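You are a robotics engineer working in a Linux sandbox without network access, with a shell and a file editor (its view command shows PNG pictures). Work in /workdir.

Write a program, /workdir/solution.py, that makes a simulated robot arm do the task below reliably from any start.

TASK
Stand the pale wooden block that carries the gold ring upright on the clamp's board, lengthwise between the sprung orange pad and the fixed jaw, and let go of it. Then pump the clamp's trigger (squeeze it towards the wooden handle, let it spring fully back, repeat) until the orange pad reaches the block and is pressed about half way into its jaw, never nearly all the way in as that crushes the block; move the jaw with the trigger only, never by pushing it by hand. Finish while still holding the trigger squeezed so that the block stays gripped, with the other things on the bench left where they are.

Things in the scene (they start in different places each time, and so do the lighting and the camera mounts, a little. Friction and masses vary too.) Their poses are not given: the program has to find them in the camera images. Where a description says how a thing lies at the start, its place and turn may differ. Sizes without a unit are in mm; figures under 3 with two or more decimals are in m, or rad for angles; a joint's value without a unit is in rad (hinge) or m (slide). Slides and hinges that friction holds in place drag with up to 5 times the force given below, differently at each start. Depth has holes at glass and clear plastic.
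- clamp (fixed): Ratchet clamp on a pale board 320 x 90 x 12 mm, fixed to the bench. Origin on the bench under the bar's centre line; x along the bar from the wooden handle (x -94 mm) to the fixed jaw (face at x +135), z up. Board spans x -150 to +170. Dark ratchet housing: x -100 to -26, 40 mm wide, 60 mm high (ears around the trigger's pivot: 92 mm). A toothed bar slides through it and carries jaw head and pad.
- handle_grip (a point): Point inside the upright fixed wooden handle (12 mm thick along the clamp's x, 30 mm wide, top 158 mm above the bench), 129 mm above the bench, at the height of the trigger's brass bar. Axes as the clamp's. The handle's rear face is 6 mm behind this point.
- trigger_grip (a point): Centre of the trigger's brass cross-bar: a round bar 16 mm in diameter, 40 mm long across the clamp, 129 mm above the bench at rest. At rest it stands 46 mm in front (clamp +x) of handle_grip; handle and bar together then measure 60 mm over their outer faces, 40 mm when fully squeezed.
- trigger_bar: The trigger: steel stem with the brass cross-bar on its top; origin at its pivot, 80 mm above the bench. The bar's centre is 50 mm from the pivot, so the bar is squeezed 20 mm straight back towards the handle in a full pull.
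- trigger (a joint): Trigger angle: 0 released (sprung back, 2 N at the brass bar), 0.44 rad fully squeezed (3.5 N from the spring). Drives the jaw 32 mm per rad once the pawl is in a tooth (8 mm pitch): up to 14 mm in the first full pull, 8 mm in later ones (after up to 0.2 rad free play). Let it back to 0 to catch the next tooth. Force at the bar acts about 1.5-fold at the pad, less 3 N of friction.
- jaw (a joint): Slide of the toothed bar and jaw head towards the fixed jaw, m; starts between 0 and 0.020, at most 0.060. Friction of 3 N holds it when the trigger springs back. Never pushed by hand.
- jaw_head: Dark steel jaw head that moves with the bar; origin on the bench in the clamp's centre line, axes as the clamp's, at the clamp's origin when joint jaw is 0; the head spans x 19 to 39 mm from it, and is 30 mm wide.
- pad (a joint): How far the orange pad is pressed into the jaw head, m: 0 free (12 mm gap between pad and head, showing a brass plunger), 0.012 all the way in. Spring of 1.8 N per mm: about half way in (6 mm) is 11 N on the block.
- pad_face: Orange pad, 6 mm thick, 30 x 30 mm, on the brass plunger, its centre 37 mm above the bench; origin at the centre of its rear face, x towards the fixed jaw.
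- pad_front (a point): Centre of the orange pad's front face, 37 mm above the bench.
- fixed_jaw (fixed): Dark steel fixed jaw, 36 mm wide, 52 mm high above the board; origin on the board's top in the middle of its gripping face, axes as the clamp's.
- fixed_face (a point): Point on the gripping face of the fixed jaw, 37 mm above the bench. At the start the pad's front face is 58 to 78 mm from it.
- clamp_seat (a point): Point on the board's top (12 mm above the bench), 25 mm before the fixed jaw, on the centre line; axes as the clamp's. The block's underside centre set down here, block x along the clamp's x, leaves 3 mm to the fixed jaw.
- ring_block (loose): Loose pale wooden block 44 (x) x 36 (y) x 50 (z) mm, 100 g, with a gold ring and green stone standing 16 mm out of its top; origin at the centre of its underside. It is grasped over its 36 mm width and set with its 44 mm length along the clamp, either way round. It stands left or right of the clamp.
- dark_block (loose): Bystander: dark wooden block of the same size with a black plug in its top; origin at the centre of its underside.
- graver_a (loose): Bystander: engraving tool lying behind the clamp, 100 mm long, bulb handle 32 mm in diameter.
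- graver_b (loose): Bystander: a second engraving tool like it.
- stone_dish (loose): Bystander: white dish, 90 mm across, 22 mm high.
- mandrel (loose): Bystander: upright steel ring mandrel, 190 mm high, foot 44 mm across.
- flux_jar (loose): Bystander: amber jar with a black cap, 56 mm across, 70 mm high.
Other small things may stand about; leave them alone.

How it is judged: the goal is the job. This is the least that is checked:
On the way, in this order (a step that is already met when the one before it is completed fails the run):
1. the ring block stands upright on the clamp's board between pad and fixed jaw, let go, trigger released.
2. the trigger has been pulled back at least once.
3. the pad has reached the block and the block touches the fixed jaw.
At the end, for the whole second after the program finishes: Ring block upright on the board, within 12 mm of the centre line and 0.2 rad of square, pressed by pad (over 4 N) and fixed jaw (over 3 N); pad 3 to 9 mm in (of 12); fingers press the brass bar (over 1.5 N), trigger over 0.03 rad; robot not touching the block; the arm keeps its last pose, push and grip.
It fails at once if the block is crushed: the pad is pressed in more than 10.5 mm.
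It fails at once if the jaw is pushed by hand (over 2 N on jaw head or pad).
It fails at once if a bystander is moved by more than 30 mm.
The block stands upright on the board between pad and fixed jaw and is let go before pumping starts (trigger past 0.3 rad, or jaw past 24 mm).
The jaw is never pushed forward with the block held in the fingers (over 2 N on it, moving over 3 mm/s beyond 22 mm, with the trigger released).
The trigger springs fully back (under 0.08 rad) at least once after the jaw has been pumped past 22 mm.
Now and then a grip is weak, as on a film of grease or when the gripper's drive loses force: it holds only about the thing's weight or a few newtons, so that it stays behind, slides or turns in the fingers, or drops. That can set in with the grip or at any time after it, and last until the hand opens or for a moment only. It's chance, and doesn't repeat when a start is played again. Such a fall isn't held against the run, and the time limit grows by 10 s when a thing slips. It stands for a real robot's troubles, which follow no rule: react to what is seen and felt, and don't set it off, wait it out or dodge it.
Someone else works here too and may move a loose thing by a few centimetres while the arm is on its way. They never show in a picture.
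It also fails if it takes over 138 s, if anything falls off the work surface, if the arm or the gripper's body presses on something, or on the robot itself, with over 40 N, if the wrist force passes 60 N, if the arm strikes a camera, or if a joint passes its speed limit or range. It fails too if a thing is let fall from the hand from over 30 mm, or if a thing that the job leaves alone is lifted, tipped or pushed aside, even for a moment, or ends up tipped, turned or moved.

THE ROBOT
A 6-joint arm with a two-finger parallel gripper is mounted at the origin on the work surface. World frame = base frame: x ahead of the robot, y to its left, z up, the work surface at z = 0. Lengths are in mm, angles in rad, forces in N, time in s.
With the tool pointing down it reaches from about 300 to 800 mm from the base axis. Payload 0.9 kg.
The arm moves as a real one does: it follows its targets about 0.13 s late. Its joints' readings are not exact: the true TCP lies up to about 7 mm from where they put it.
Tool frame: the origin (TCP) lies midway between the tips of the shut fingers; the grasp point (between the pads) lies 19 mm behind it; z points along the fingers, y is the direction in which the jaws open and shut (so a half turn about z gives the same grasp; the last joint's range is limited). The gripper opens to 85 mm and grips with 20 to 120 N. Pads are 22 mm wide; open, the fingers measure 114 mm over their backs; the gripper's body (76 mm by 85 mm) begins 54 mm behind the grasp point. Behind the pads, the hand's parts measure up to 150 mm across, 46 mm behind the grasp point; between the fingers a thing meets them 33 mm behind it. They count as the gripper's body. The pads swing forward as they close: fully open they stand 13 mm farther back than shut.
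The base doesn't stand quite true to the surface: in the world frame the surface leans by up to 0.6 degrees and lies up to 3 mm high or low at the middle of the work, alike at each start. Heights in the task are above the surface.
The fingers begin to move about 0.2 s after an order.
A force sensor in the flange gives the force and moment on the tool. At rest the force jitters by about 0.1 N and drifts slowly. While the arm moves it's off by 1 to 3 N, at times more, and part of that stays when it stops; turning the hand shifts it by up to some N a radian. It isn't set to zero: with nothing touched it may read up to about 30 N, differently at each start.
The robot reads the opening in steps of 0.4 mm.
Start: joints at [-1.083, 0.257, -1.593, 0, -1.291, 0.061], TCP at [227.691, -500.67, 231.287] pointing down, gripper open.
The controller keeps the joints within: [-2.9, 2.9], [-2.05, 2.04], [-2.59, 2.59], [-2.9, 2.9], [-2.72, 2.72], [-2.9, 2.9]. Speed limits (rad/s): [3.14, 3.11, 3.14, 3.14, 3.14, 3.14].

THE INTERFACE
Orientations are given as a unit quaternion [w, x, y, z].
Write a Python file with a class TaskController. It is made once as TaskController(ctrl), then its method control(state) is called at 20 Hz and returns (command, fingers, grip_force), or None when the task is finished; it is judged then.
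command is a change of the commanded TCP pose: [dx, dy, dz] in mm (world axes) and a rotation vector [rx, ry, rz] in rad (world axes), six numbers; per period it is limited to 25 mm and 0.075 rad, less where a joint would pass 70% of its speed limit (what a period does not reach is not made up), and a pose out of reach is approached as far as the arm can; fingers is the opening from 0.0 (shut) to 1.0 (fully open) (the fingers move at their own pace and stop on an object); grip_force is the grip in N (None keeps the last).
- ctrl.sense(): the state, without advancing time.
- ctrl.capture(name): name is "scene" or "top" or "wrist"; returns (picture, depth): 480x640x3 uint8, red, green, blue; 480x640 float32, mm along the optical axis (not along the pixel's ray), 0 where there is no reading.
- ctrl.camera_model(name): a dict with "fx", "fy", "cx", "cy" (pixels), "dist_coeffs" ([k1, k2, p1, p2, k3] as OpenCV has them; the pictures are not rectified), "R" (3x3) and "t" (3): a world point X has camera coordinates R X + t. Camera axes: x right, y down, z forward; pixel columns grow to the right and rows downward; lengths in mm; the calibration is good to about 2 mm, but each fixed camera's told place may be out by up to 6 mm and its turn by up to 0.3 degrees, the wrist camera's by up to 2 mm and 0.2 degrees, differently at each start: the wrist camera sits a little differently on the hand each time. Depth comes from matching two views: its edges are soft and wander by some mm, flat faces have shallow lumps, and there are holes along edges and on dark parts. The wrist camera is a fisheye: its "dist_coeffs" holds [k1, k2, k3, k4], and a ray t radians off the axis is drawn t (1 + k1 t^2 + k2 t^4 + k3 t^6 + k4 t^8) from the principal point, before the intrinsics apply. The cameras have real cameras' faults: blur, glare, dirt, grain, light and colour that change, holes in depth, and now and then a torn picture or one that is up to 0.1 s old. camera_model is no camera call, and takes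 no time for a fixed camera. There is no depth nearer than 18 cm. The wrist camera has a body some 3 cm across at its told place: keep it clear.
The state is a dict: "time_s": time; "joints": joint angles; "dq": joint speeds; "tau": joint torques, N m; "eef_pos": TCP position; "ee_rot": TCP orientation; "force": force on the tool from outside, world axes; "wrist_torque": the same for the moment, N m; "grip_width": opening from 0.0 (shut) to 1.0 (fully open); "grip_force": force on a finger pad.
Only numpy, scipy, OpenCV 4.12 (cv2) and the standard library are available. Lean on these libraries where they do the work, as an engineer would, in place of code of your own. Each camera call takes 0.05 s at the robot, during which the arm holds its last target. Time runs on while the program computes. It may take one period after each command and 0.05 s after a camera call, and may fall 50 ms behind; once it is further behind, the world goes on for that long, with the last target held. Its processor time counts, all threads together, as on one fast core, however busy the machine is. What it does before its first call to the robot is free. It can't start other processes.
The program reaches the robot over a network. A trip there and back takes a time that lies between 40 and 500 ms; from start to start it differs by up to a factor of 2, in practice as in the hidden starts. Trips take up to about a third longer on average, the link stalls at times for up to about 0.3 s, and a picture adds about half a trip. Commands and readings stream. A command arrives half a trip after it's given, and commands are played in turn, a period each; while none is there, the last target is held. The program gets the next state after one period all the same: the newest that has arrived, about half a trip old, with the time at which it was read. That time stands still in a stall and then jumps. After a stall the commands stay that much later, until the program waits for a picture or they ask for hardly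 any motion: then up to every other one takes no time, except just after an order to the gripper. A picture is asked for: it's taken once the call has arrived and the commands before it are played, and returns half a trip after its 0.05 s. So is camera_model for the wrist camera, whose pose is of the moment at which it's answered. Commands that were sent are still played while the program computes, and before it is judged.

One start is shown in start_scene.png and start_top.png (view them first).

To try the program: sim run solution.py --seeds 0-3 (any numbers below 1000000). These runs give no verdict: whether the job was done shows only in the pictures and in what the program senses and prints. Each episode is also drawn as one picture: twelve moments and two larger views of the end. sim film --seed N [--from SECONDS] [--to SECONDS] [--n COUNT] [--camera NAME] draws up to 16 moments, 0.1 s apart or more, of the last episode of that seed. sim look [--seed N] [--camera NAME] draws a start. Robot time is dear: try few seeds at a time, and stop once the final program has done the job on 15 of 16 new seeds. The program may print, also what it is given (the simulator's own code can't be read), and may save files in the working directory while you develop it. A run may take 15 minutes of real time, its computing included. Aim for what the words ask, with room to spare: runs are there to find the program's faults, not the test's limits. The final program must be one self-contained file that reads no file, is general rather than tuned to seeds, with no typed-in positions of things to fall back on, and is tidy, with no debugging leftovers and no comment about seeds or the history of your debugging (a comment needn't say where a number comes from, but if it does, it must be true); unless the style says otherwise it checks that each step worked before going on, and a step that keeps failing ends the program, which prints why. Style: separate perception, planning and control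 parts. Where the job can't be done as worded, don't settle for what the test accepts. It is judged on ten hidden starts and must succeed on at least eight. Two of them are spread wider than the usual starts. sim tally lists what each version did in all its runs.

View /workdir/start_scene.png

View /workdir/start_top.png

```bash
cd /workdir; ls -la; sim --help; sim run --help; sim look --help; sim film --help; nproc; python3 -c "import cv2,scipy,numpy;print(cv2.__version__,scipy.__version__,numpy.__version__)"; python3 -c "import matplotlib"
```

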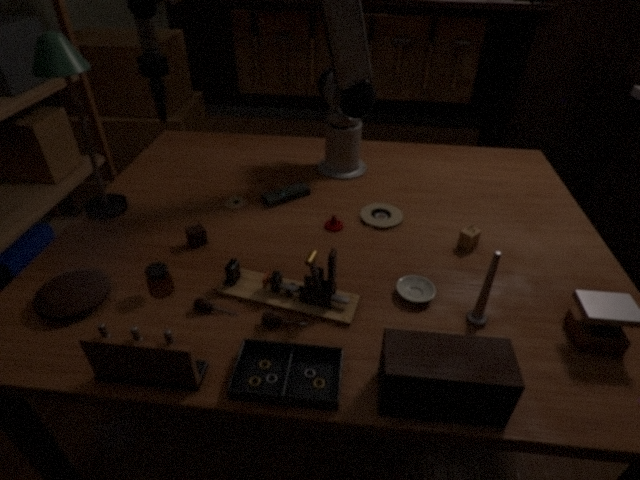

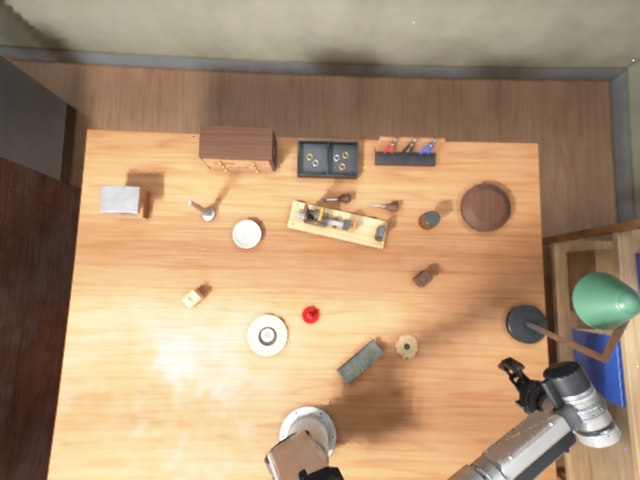

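```text
total 800
drwxr-xr-x  3 agent agent   4096 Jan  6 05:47 .
drwxr-xr-x 23 root  root    4096 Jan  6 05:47 ..
drwxr-xr-x  2 agent agent   4096 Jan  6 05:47 pics
-rw-r--r--  1 agent agent 501065 Jan  1  1970 start_scene.png
-rw-r--r--  1 agent agent 300720 Jan  1  1970 start_top.png
usage: sim [-h] {run,look,film,tally} ...

positional arguments:
  {run,look,film,tally}

options:
  -h, --help            show this help message and exit
usage: sim run [-h] [--seeds SEEDS] [--film] program

positional arguments:
  program

options:
  -h, --help     show this help message and exit
  --seeds SEEDS
  --film
usage: sim look [-h] [--seed SEED] [--camera CAMERA]

options:
  -h, --help       show this help message and exit
  --seed SEED
  --camera CAMERA
usage: sim film [-h] [--seed SEED] [--from START] [--to STOP] [--n N]
                [--camera CAMERA]

options:
  -h, --help       show this help message and exit
  --seed SEED
  --from START
  --to STOP
  --n N
  --camera CAMERA
4
4.12.0 1.16.1 2.3.5
Traceback (most recent call last):
  File "<string>", line 1, in <module>
    import matplotlib
ModuleNotFoundError: No module named 'matplotlib'
```

```bash
cd /workdir; for s in 0 1 2 3 4 5; do sim look --seed $s --camera top; done; sim look --seed 0 --camera wrist; sim look --seed 1; ls pics; sim tally
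```

```text
picture: /workdir/pics/look_1.png
picture: /workdir/pics/look_2.png
picture: /workdir/pics/look_3.png
picture: /workdir/pics/look_4.png
picture: /workdir/pics/look_5.png
picture: /workdir/pics/look_6.png
picture: /workdir/pics/look_7.png
picture: /workdir/pics/look_8.png
look_1.png
look_2.png
look_3.png
look_4.png
look_5.png
look_6.png
look_7.png
look_8.png
no runs yet
```

```bash
cd /workdir; python3 -c "
import cv2,numpy as np
I=[cv2.imread(f'pics/look_{i}.png') for i in range(1,9)]
print([i.shape for i in I])
I=[cv2.resize(i,(640,480)) for i in I]
cv2.imwrite('m.png',np.vstack([np.hstack(I[0:3]),np.hstack(I[3:6]),np.hstack(I[6:8]+[I[0]*0])]))"
```

View /workdir/m.png

```text
[(480, 640, 3), (480, 640, 3), (480, 640, 3), (480, 640, 3), (480, 640, 3), (480, 640, 3), (480, 640, 3), (480, 640, 3)]
```

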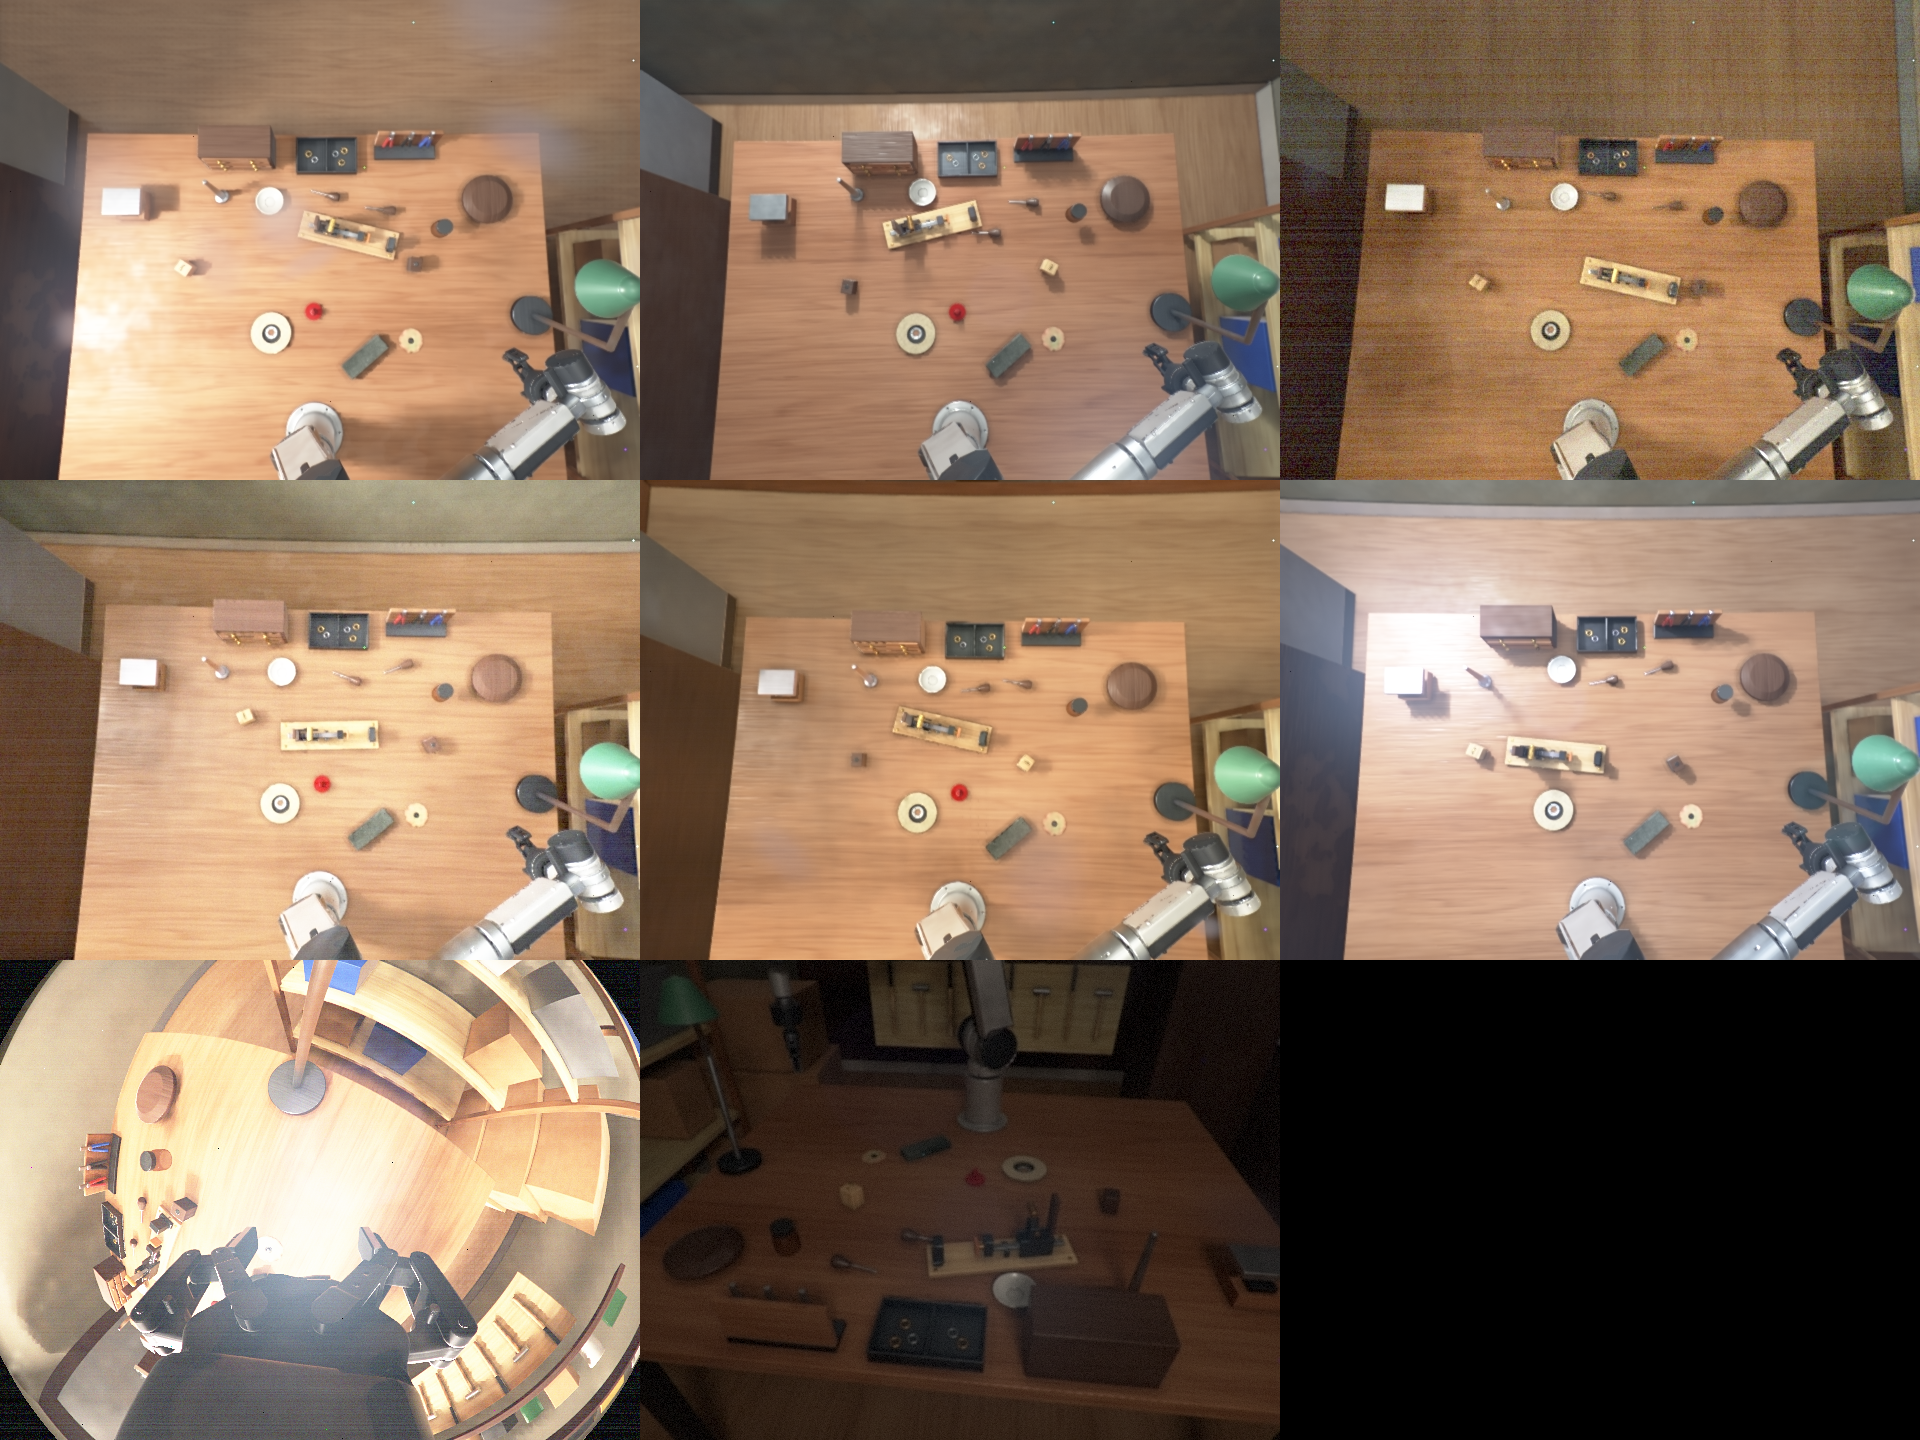

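```bash
cd /workdir; mkdir -p data; cat > probe.py <<'E'
import numpy as np, pickle, time, glob
class TaskController:
    def __init__(s, ctrl):
        s.c=ctrl
    def control(s, st):
        d={}
        print(st)
        for n in ('top','scene','wrist'):
            t=s.c.sense()['time_s']
            im,dp=s.c.capture(n); t1=s.c.sense()['time_s']; m=s.c.camera_model(n)
            d[n]=(im,dp,m); print(n,t,t1,s.c.sense()['time_s'],m)
        d['st']=st
        pickle.dump(d,open('data/p%d.pkl'%len(glob.glob('data/p*.pkl')),'wb'))
        return None
E
time sim run probe.py --seeds 0-1; ls data pics
```

```text
seed 0: ran (3.46 s)
  peaks (forces smoothed over 0.04 s; joint_speed as a share of its limit): {'wrist_N': 0.02, 'joint_speed': 0.0}
  printed:
    {'time_s': 0.0, 'joints': array([-1.08340662e+00,  2.57648599e-01, -1.59396053e+00,  7.12949546e-05,
           -1.29110401e+00,  6.05864158e-02]), 'dq': array([ 0.00063806, -0.00041234, -0.00131311, -0.00045866, -0.00149374,
            0.00012393]), 'tau': array([ 7.00457704e-02, -2.59332648e+01,  1.29655092e+01, -6.10884336e-01,
            2.20533763e-02,  1.30724515e-02]), 'eef_pos': array([ 227.5618114 , -500.3896214 ,  230.74415858]), 'ee_rot': array([-3.04062180e-04,  8.40816442e-01, -5.41320049e-01, -4.71799773e-04]), 'force': array([  3.48914702,   6.08081984, -10.1454832 ]), 'wrist_torque': array([ 0.19544513, -0.02299381,  0.05427508]), 'grip_force': 0.0, 'grip_width': 0.9988992974238876}
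    top 0.0 0.4167 0.4167 {'fx': 377.7, 'fy': 377.7, 'cx': 326.7, 'cy': 238.5, 'dist_coeffs': array([0.0532, 0.    , 0.    , 0.    , 0.    ]), 'R': array([[-0.00734085, -0.99996857, -0.00299368],
           [-0.99415901,  0.0076205 , -0.10765587],
           [ 0.1076753 ,  0.0021859 , -0.99418371]]), 't': array([ -34.93078539,  594.93115944, 1174.94282632])}
    scene 0.4167 1.0167 1.0167 {'fx': 429.8, 'fy': 429.6, 'cx': 320.5, 'cy': 239.9, 'dist_coeffs': array([-0.028 ,  0.0185,  0.    ,  0.    ,  0.    ]), 'R': array([[-0.14138662,  0.98987125,  0.01283501],
           [ 0.6141473 ,  0.09787464, -0.78309875],
           [-0.77642316, -0.10283709, -0.62176492]]), 't': array([ 103.94629953, -278.61415095, 1477.64542131])}
    wrist 1.0167 1.625 1.975 {'fx': 172.96666666666664, 'fy': 172.96666666666664, 'cx': 319.5, 'cy': 239.5, 'dist_coeffs': array([ 0.1158, -0.0274,  0.    ,  0.    ]), 'R': array([[-9.10245896e-01, -4.14068049e-01,  2.44505313e-04],
           [-3.99629073e-01,  8.78658961e-01,  2.61256645e-01],
           [-1.08392866e-01,  2.37710077e-01, -9.65269344e-01]]), 't': array([-11.84323759, 496.66490186, 520.76538325])}
seed 1: ran (4.17 s)
  peaks (forces smoothed over 0.04 s; joint_speed as a share of its limit): {'wrist_N': 0.02, 'joint_speed': 0.0}
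  printed:
    {'time_s': 0.0, 'joints': array([-1.08340017e+00,  2.57654516e-01, -1.59396954e+00,  6.48676562e-05,
           -1.29110219e+00,  6.06034951e-02]), 'dq': array([-2.56170740e-04,  2.18028977e-04, -1.12239127e-03,  2.57068294e-05,
            9.94617704e-04,  1.25224543e-03]), 'tau': array([  0.07714353, -25.97618488,  12.98170873,  -0.60602359,
             0.05822197,   0.03046002]), 'eef_pos': array([ 227.56171357, -500.38593262,  230.73719357]), 'ee_rot': array([-3.04568581e-04,  8.40814045e-01, -5.41323765e-01, -4.79026117e-04]), 'force': array([ 0.73277429, -6.24286813, -2.62817939]), 'wrist_torque': array([0.0203131 , 0.00782156, 0.00042243]), 'grip_force': 0.0, 'grip_width': 0.9988992974238876}
    top 0.0 0.5417 0.5417 {'fx': 377.7, 'fy': 377.7, 'cx': 326.7, 'cy': 238.5, 'dist_coeffs': array([0.0532, 0.    , 0.    , 0.    , 0.    ]), 'R': array([[-0.02008494, -0.99976541, -0.00810712],
           [-0.99293767,  0.02089477, -0.11678264],
           [ 0.11692464,  0.00570429, -0.99312441]]), 't': array([ -12.41261448,  591.18341201, 1192.5400756 ])}
    scene 0.5417 1.3333 1.3333 {'fx': 429.8, 'fy': 429.6, 'cx': 320.5, 'cy': 239.9, 'dist_coeffs': array([-0.028 ,  0.0185,  0.    ,  0.    ,  0.    ]), 'R': array([[-0.10234179,  0.99465573,  0.01364349],
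           [ 0.59818637,  0.07249537, -0.79807111],
           [-0.79479509, -0.07351467, -0.6024088 ]]), 't': array([  72.858755  , -275.63536352, 1463.62946455])}
    wrist 1.3333 2.1167 2.6167 {'fx': 172.96666666666664, 'fy': 172.96666666666664, 'cx': 319.5, 'cy': 239.5, 'dist_coeffs': array([ 0.1158, -0.0274,  0.    ,  0.    ]), 'R': array([[-9.10245907e-01, -4.14068024e-01,  2.44414118e-04],
           [-3.99629084e-01,  8.78658992e-01,  2.61256522e-01],
           [-1.08392728e-01,  2.37710005e-01, -9.65269377e-01]]), 't': array([-11.8424913 , 496.66529588, 520.76447714])}
2 run
data:
p0.pkl
p1.pkl

pics:
look_1.png
look_2.png
look_3.png
look_4.png
look_5.png
look_6.png
look_7.png
look_8.png

real	0m7.062s
user	0m0.015s
sys	0m0.014s
```

```bash
cd /workdir; cat > v.py <<'E'
import pickle,numpy as np,cv2
from scipy.spatial.transform import Rotation as Ro
np.set_printoptions(precision=3,suppress=True)
out=[]
for k in (0,1):
    d=pickle.load(open(f'data/p{k}.pkl','rb'))
    st=d['st']; q=st['ee_rot']; Rt=Ro.from_quat(q,scalar_first=True).as_matrix()
    m=d['wrist'][2]; C=-m['R'].T@m['t']
    print('cam in tool',Rt.T@(C-st['eef_pos']),'\n',Rt.T@m['R'].T,'\nRt',Rt)
    row=[]
    for n in ('top','scene'):
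        im,dp,m=d[n]; print(n,-m['R'].T@m['t'])
        u,v=np.meshgrid(np.arange(640.),np.arange(480.))
        K=np.array([[m['fx'],0,m['cx']],[0,m['fy'],m['cy']],[0,0,1]])
        r=cv2.undistortPoints(np.stack([u,v],-1).reshape(-1,1,2),K,m['dist_coeffs']).reshape(480,640,2)
        P=(np.dstack([r*dp[...,None],dp])-m['t'])@m['R']
        z=cv2.applyColorMap(np.clip((P[...,2]+15)*2.5,0,255).astype(np.uint8),cv2.COLORMAP_TURBO); z[dp==0]=0
        if n=='top': sl=np.s_[150:390,160:480]
        else: sl=np.s_[150:390,160:480]
        row+= [cv2.resize(im[sl][...,::-1],None,fx=1.5,fy=1.5),cv2.resize(z[sl],None,fx=1.5,fy=1.5,interpolation=0)]
    out.append(np.hstack(row))
cv2.imwrite('m.png',np.vstack(out))
E
python3 v.py
```

View /workdir/m.png

```text
cam in tool [  65.607   11.685 -142.254] 
 [[ 0.    -0.966 -0.26 ]
 [ 1.     0.     0.   ]
 [-0.    -0.26   0.966]] 
Rt [[ 0.414 -0.91  -0.   ]
 [-0.91  -0.414  0.001]
 [-0.001 -0.    -1.   ]]
top [ 464.687  -42.032 1232.052]
scene [1333.085   76.333  699.232]
cam in tool [  65.609   11.686 -142.261] 
 [[ 0.    -0.966 -0.26 ]
 [ 1.     0.     0.   ]
 [-0.    -0.26   0.966]] 
Rt [[ 0.414 -0.91  -0.   ]
 [-0.91  -0.414  0.001]
 [-0.001  0.    -1.   ]]
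top [ 447.322  -31.565 1253.28 ]
scene [1335.623   55.111  660.733]
```

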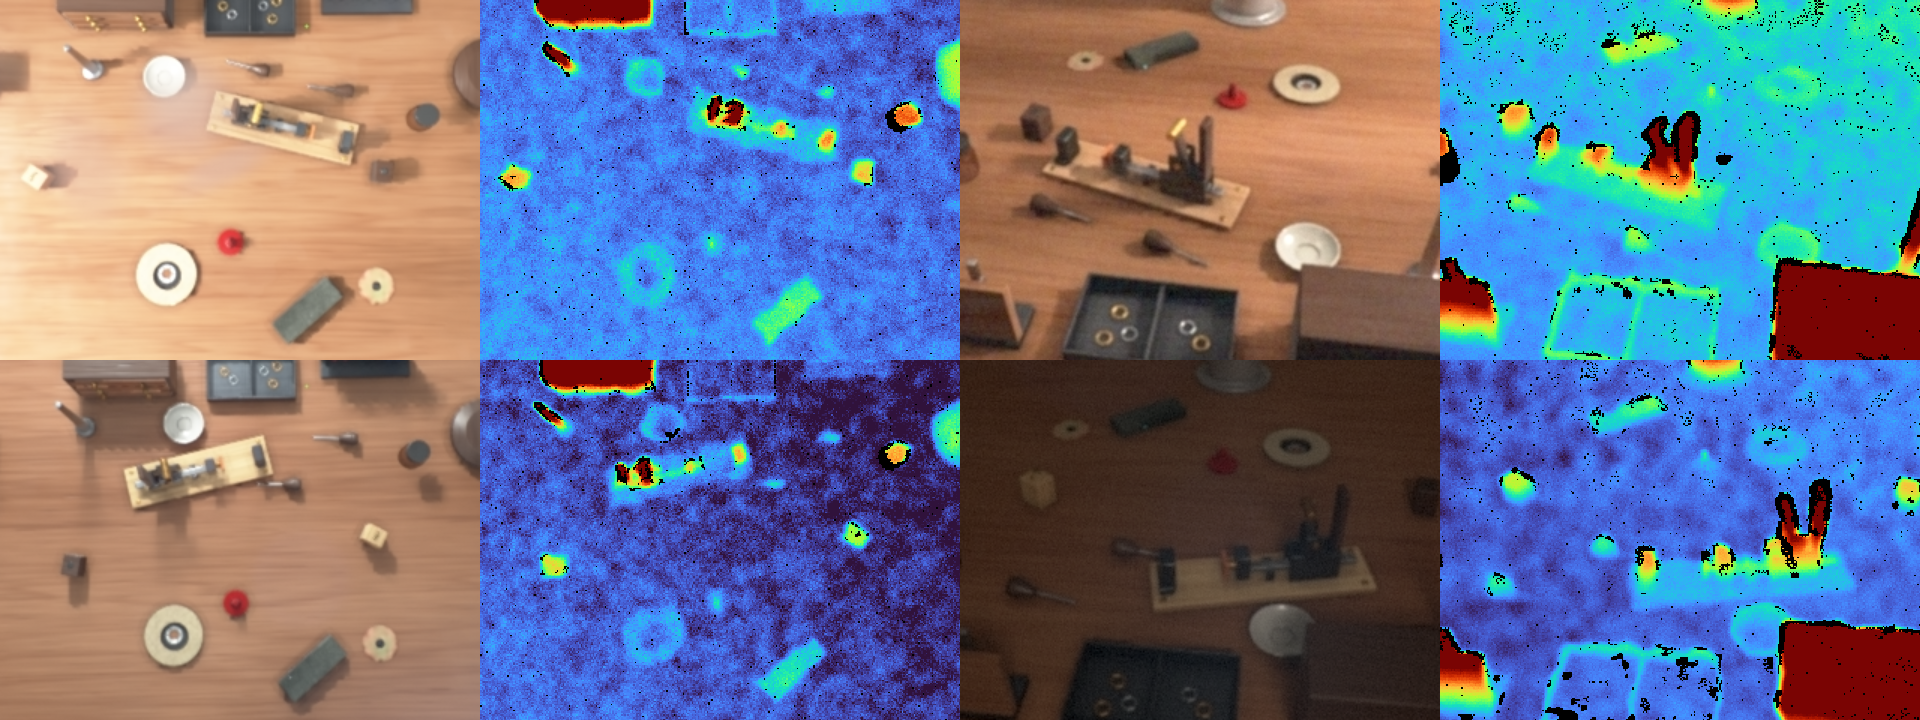

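```bash
cd /workdir; cat > coarse.py <<'E'
import numpy as np, cv2
from scipy import ndimage
from scipy.spatial.transform import Rotation
class View:
    def __init__(s,im,dp,m,fish):
        s.im,s.dp,s.fish=im,dp,fish
        s.K=np.array([[m['fx'],0,m['cx']],[0,m['fy'],m['cy']],[0,0,1.]]); s.D=np.array(m['dist_coeffs'],float)
        s.R,s.t=np.array(m['R']),np.array(m['t'])
    def cloud(s,step=1):
        v,u=np.nonzero(s.dp[::step,::step]>0); u*=step; v*=step
        px=np.stack([u,v],-1).astype(float).reshape(-1,1,2)
        r=(cv2.fisheye.undistortPoints(px,s.K,s.D) if s.fish else cv2.undistortPoints(px,s.K,s.D)).reshape(-1,2)
        d=s.dp[v,u][:,None]
        return (np.hstack([r*d,d])-s.t)@s.R, s.im[v,u]
CELL=4.;X0,Y0=150.,-600.;NX,NY=190,300
def hmap(view):
    P,C=view.cloud()
    k=(P[:,0]>X0)&(P[:,0]<X0+NX*CELL)&(P[:,1]>Y0)&(P[:,1]<Y0+NY*CELL)&(P[:,2]>-40); P,C=P[k],C[k]
    A=np.c_[P[:,:2],np.ones(len(P))]; c=np.array([0,0,np.median(P[:,2])])
    for tol in (12,8,5):
        k=abs(P[:,2]-A@c)<tol; c=np.linalg.lstsq(A[k][::7],P[k,2][::7],rcond=None)[0]
    h=P[:,2]-A@c; o=np.argsort(h)
    i,j=((P[o,0]-X0)/CELL).astype(int),((P[o,1]-Y0)/CELL).astype(int)
    H=np.full((NX,NY),np.nan,np.float32); H[i,j]=h[o]; G=np.zeros((NX,NY,3),np.float32); G[i,j]=C[o]
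    idx=ndimage.distance_transform_edt(np.isnan(H),return_distances=False,return_indices=True)
    return H[tuple(idx)],G[tuple(idx)]
BOX=[(-150,170,45,12),(-100,-26,20,60),(-26,40,8,42),(135,155,18,60)]
def find_clamp(H):
    Hc=np.clip(H,0,60); g=np.arange(-48,49)*CELL; X,Y=np.meshgrid(g,g,indexing='ij'); best=(-1,)
    Hp=cv2.copyMakeBorder(Hc,48,48,48,48,cv2.BORDER_CONSTANT,value=0)
    for a in np.arange(-np.pi,np.pi,np.pi/45):
        x=X*np.cos(a)+Y*np.sin(a); y=-X*np.sin(a)+Y*np.cos(a); T=np.zeros_like(x,np.float32)
        for x0,x1,w,h in BOX: T[(x>x0)&(x<x1)&(abs(y)<w)]=h
        M=((x>-160)&(x<180)&(abs(y)<55)).astype(np.float32)
        r=cv2.matchTemplate(Hp,T,cv2.TM_SQDIFF,mask=M); r=1-r/(T*T).sum(); i,j=np.unravel_index(r.argmax(),r.shape)
        if r[i,j]>best[0]: best=(r[i,j],X0+(i+.5)*CELL,Y0+(j+.5)*CELL,a)
    return best
def find_blocks(H,G):
    L,n=ndimage.label(H>28); out=[]
    for k,sl in enumerate(ndimage.find_objects(L),1):
        m=L[sl]==k; area=m.sum()*CELL**2; top=np.percentile(H[sl][m],80)
        if 800<area<3200 and 36<top<66:
            i,j=np.nonzero(m); out.append((np.median(G[sl][m].mean(-1)),X0+(i.mean()+sl[0].start+.5)*CELL,Y0+(j.mean()+sl[1].start+.5)*CELL,area,top))
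    return sorted(out,reverse=True)
E
cat > t.py <<'E'
from coarse import *
import pickle,time
for k in (0,1):
    d=pickle.load(open(f'data/p{k}.pkl','rb')); t=time.time()
    H,G=hmap(View(*d['top'],False)); print(time.time()-t,find_clamp(H),time.time()-t,np.round(find_blocks(H,G)))
E
python3 t.py
cat coarse.py > probe.py; cat >> probe.py <<'E'
import pickle,glob
def down(yaw): return Rotation.from_euler('z',yaw)*Rotation.from_euler('x',np.pi)
class TaskController:
    def __init__(s,c): s.c=c; s.g=s.run(); s.log=[]; s.caps=[]; s.f=1.0
    def control(s,st):
        s.st=st; s.log.append(st)
        r=next(s.g,None)
        if r is None: pickle.dump((s.caps,s.log),open('data/q%d.pkl'%len(glob.glob('data/q*.pkl')),'wb'))
        return r
    def move(s,p,yaw):
        p=np.array(p,float); d=p-s.p; dy=yaw-s.yaw
        n=int(max(np.linalg.norm(d)/14,abs(dy)/.06,4)*1.6); u=.5-.5*np.cos(np.linspace(0,np.pi,n+1))
        for w in np.diff(u): yield np.r_[d*w,0,0,dy*w],s.f,None
        s.p,s.yaw=p,yaw
        for _ in range(6): yield np.zeros(6),s.f,None
    def cap(s,tag):
        im,dp=s.c.capture('wrist'); st=s.c.sense(); m=s.c.camera_model('wrist'); s.caps.append((tag,im,dp,m,st)); print(tag,st['time_s'],st['eef_pos']-s.p,st['force'],st['joints'])
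    def run(s):
        im,dp=s.c.capture('top'); m=s.c.camera_model('top'); s.caps.append(('top',im,dp,m,s.st))
        H,G=hmap(View(im,dp,m,False)); _,cx,cy,a=find_clamp(H); b=find_blocks(H,G)[0]; print(cx,cy,a,b)
        s.p=s.st['eef_pos'].copy(); R=Rotation.from_quat(s.st['ee_rot'],scalar_first=True).as_matrix(); s.yaw=np.arctan2(R[1,0],R[0,0])
        W=lambda x,y,z:[cx+x*np.cos(a)-y*np.sin(a),cy+x*np.sin(a)+y*np.cos(a),z]
        yield from s.move(W(30,-20,230),a+np.pi/2); s.cap('c_hi')
        yield from s.move(W(-72,0,185),a+np.pi/2); s.cap('trig')
        yield from s.move(W(105,0,185),a+np.pi/2)
        yield from s.move(W(105,0,100),a+np.pi/2); s.cap('seat')
        yield from s.move(W(105,0,90),a); s.cap('seat2')
        yield from s.move(W(105,0,220),a+1)
        yb=np.arctan2(b[2],b[1])
        yield from s.move([b[1],b[2],220],yb)
        yield from s.move([b[1],b[2],110],yb); s.cap('block')
        yield from s.move([b[1],b[2],80],yb); s.cap('block2')
E
sim run probe.py --seeds 1-2
```

```text
0.08110427856445312 (np.float32(0.6286636), np.float64(616.0), np.float64(-94.0), np.float64(-1.8151424220741008)) 0.6316502094268799 [[ 241.  506.  412. 2144.   52.]
 [ 128.  602. -140. 1760.   51.]
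 [ 122.  578. -243. 1456.   59.]
 [ 106.  511. -319. 1760.   51.]]
0.05857443809509277 (np.float32(0.6243162), np.float64(648.0), np.float64(102.0), np.float64(-1.3962634015954611)) 0.5439295768737793 [[ 189.  496. -291. 1856.   47.]
 [ 132.  651.   69. 1328.   48.]
 [ 113.  680.  -45. 1472.   57.]
 [  95.  445.  358. 2048.   49.]]
seed 1: ran (25.3 s, 0.57 s of it while the program computed)
  peaks (forces smoothed over 0.04 s; joint_speed as a share of its limit): {'wrist_N': 1.63, 'joint_speed': 0.37}
  printed:
    648.0 102.0 -1.3962634015954611 (np.float32(189.33333), np.float64(496.17241379310343), np.float64(-291.48275862068965), np.float64(1856.0), np.float32(47.228836))
    c_hi 6.1583 [ 0.14331492 -0.44408332  0.76224004] [ 2.31029862  1.12885729 -2.53468873] [ 1.59981891e-01  4.66070909e-01 -1.31822663e+00  7.24176139e-05
     -1.35697858e+00 -1.42948516e-02]
    trig 8.3333 [-0.05290773  0.08296165  0.39371447] [ 3.28526831  0.89765122 -2.04504282] [ 3.16347381e-01  5.46595759e-01 -1.30315735e+00  6.76983669e-05
     -1.29223621e+00  1.41203510e-01]
    seat 11.6917 [ 0.20337991 -0.23922849  0.43408296] [ 3.13147316  1.00966968 -2.70040581] [ 4.74934746e-02  6.38798494e-01 -1.35813699e+00  6.53690574e-05
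     -1.14489192e+00 -1.27131426e-01]
    seat2 15.3417 [ 0.19449591 -0.24055903  0.67480724] [-0.39976758 -7.12387906 -2.75624955] [ 4.74910707e-02  6.48713780e-01 -1.36566498e+00  6.84068359e-05
     -1.12698663e+00  1.44369642e+00]
    block 21.3583 [ 0.27828665 -0.47630708  0.95928214] [ 3.09242091 -2.85050942 -2.59682341] [-4.73630596e-01  4.28128432e-01 -1.64940590e+00 -2.91678249e-04
     -1.06327560e+00  5.74955839e-02]
    block2 23.25 [-0.20118815 -0.22071418 -0.25037035] [ 3.15926732 -2.42104878 -1.71319372] [-4.73616721e-01  4.67565002e-01 -1.67087948e+00 -2.99014382e-04
     -1.00459872e+00  5.74855257e-02]
seed 2: ran (22.6 s, 0.58 s of it while the program computed)
  peaks (forces smoothed over 0.04 s; joint_speed as a share of its limit): {'wrist_N': 1.58, 'joint_speed': 0.37}; upsets: ['ring_block was moved 19 mm at 18.5 s']
  printed:
    468.0 -106.0 -1.7453292519943275 (np.float32(174.33333), np.float64(451.84496124031006), np.float64(363.76744186046517), np.float64(2064.0), np.float32(49.922127))
    c_hi 4.2583 [ 0.11637321 -0.53355922  0.55648097] [-0.14655506 -0.60850323 -8.13239887] [-2.18716889e-01  5.04944498e-02 -1.83091286e+00  7.13784968e-05
     -1.25976831e+00 -4.36409498e-02]
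    trig 6.075 [ 0.7617667  -0.24196387  1.15600302] [-0.45659723 -0.55856963 -8.04607068] [-4.26900306e-03  1.36598914e-01 -1.83968743e+00  6.73020612e-05
     -1.16407137e+00  1.70122014e-01]
    seat 9.0417 [ 0.39867555 -0.25444002  0.70700656] [ 0.1502779  -0.45809118 -8.85905394] [-3.68790774e-01  2.72774313e-01 -1.88594112e+00  6.48400640e-05
     -9.82779452e-01 -1.94495633e-01]
    seat2 12.3083 [ 0.14895158 -0.29125035  0.61664398] [-0.56589611 -3.47905412 -8.86509176] [-3.69037288e-01  2.86918965e-01 -1.89401088e+00  5.68427229e-05
     -9.60518739e-01  1.37626288e+00]
    block 19.275 [ 0.18210392 -0.09861437  0.65323558] [-1.9702783   1.08507923 -8.85437783] [ 7.34895876e-01  4.38041797e-01 -1.63600344e+00  6.48360401e-05
     -1.06750016e+00  5.68794001e-02]
    block2 20.7833 [-0.07627735 -0.46594904 -0.02767734] [-1.61602814  0.6808357  -9.04360645] [ 7.34903885e-01  4.76010914e-01 -1.65784154e+00 -3.31776201e-04
     -1.00880924e+00  5.68730172e-02]
seed 1 drawn, picture: /workdir/pics/film_4_1.png
seed 2 drawn, picture: /workdir/pics/film_4_2.png
2 run
```

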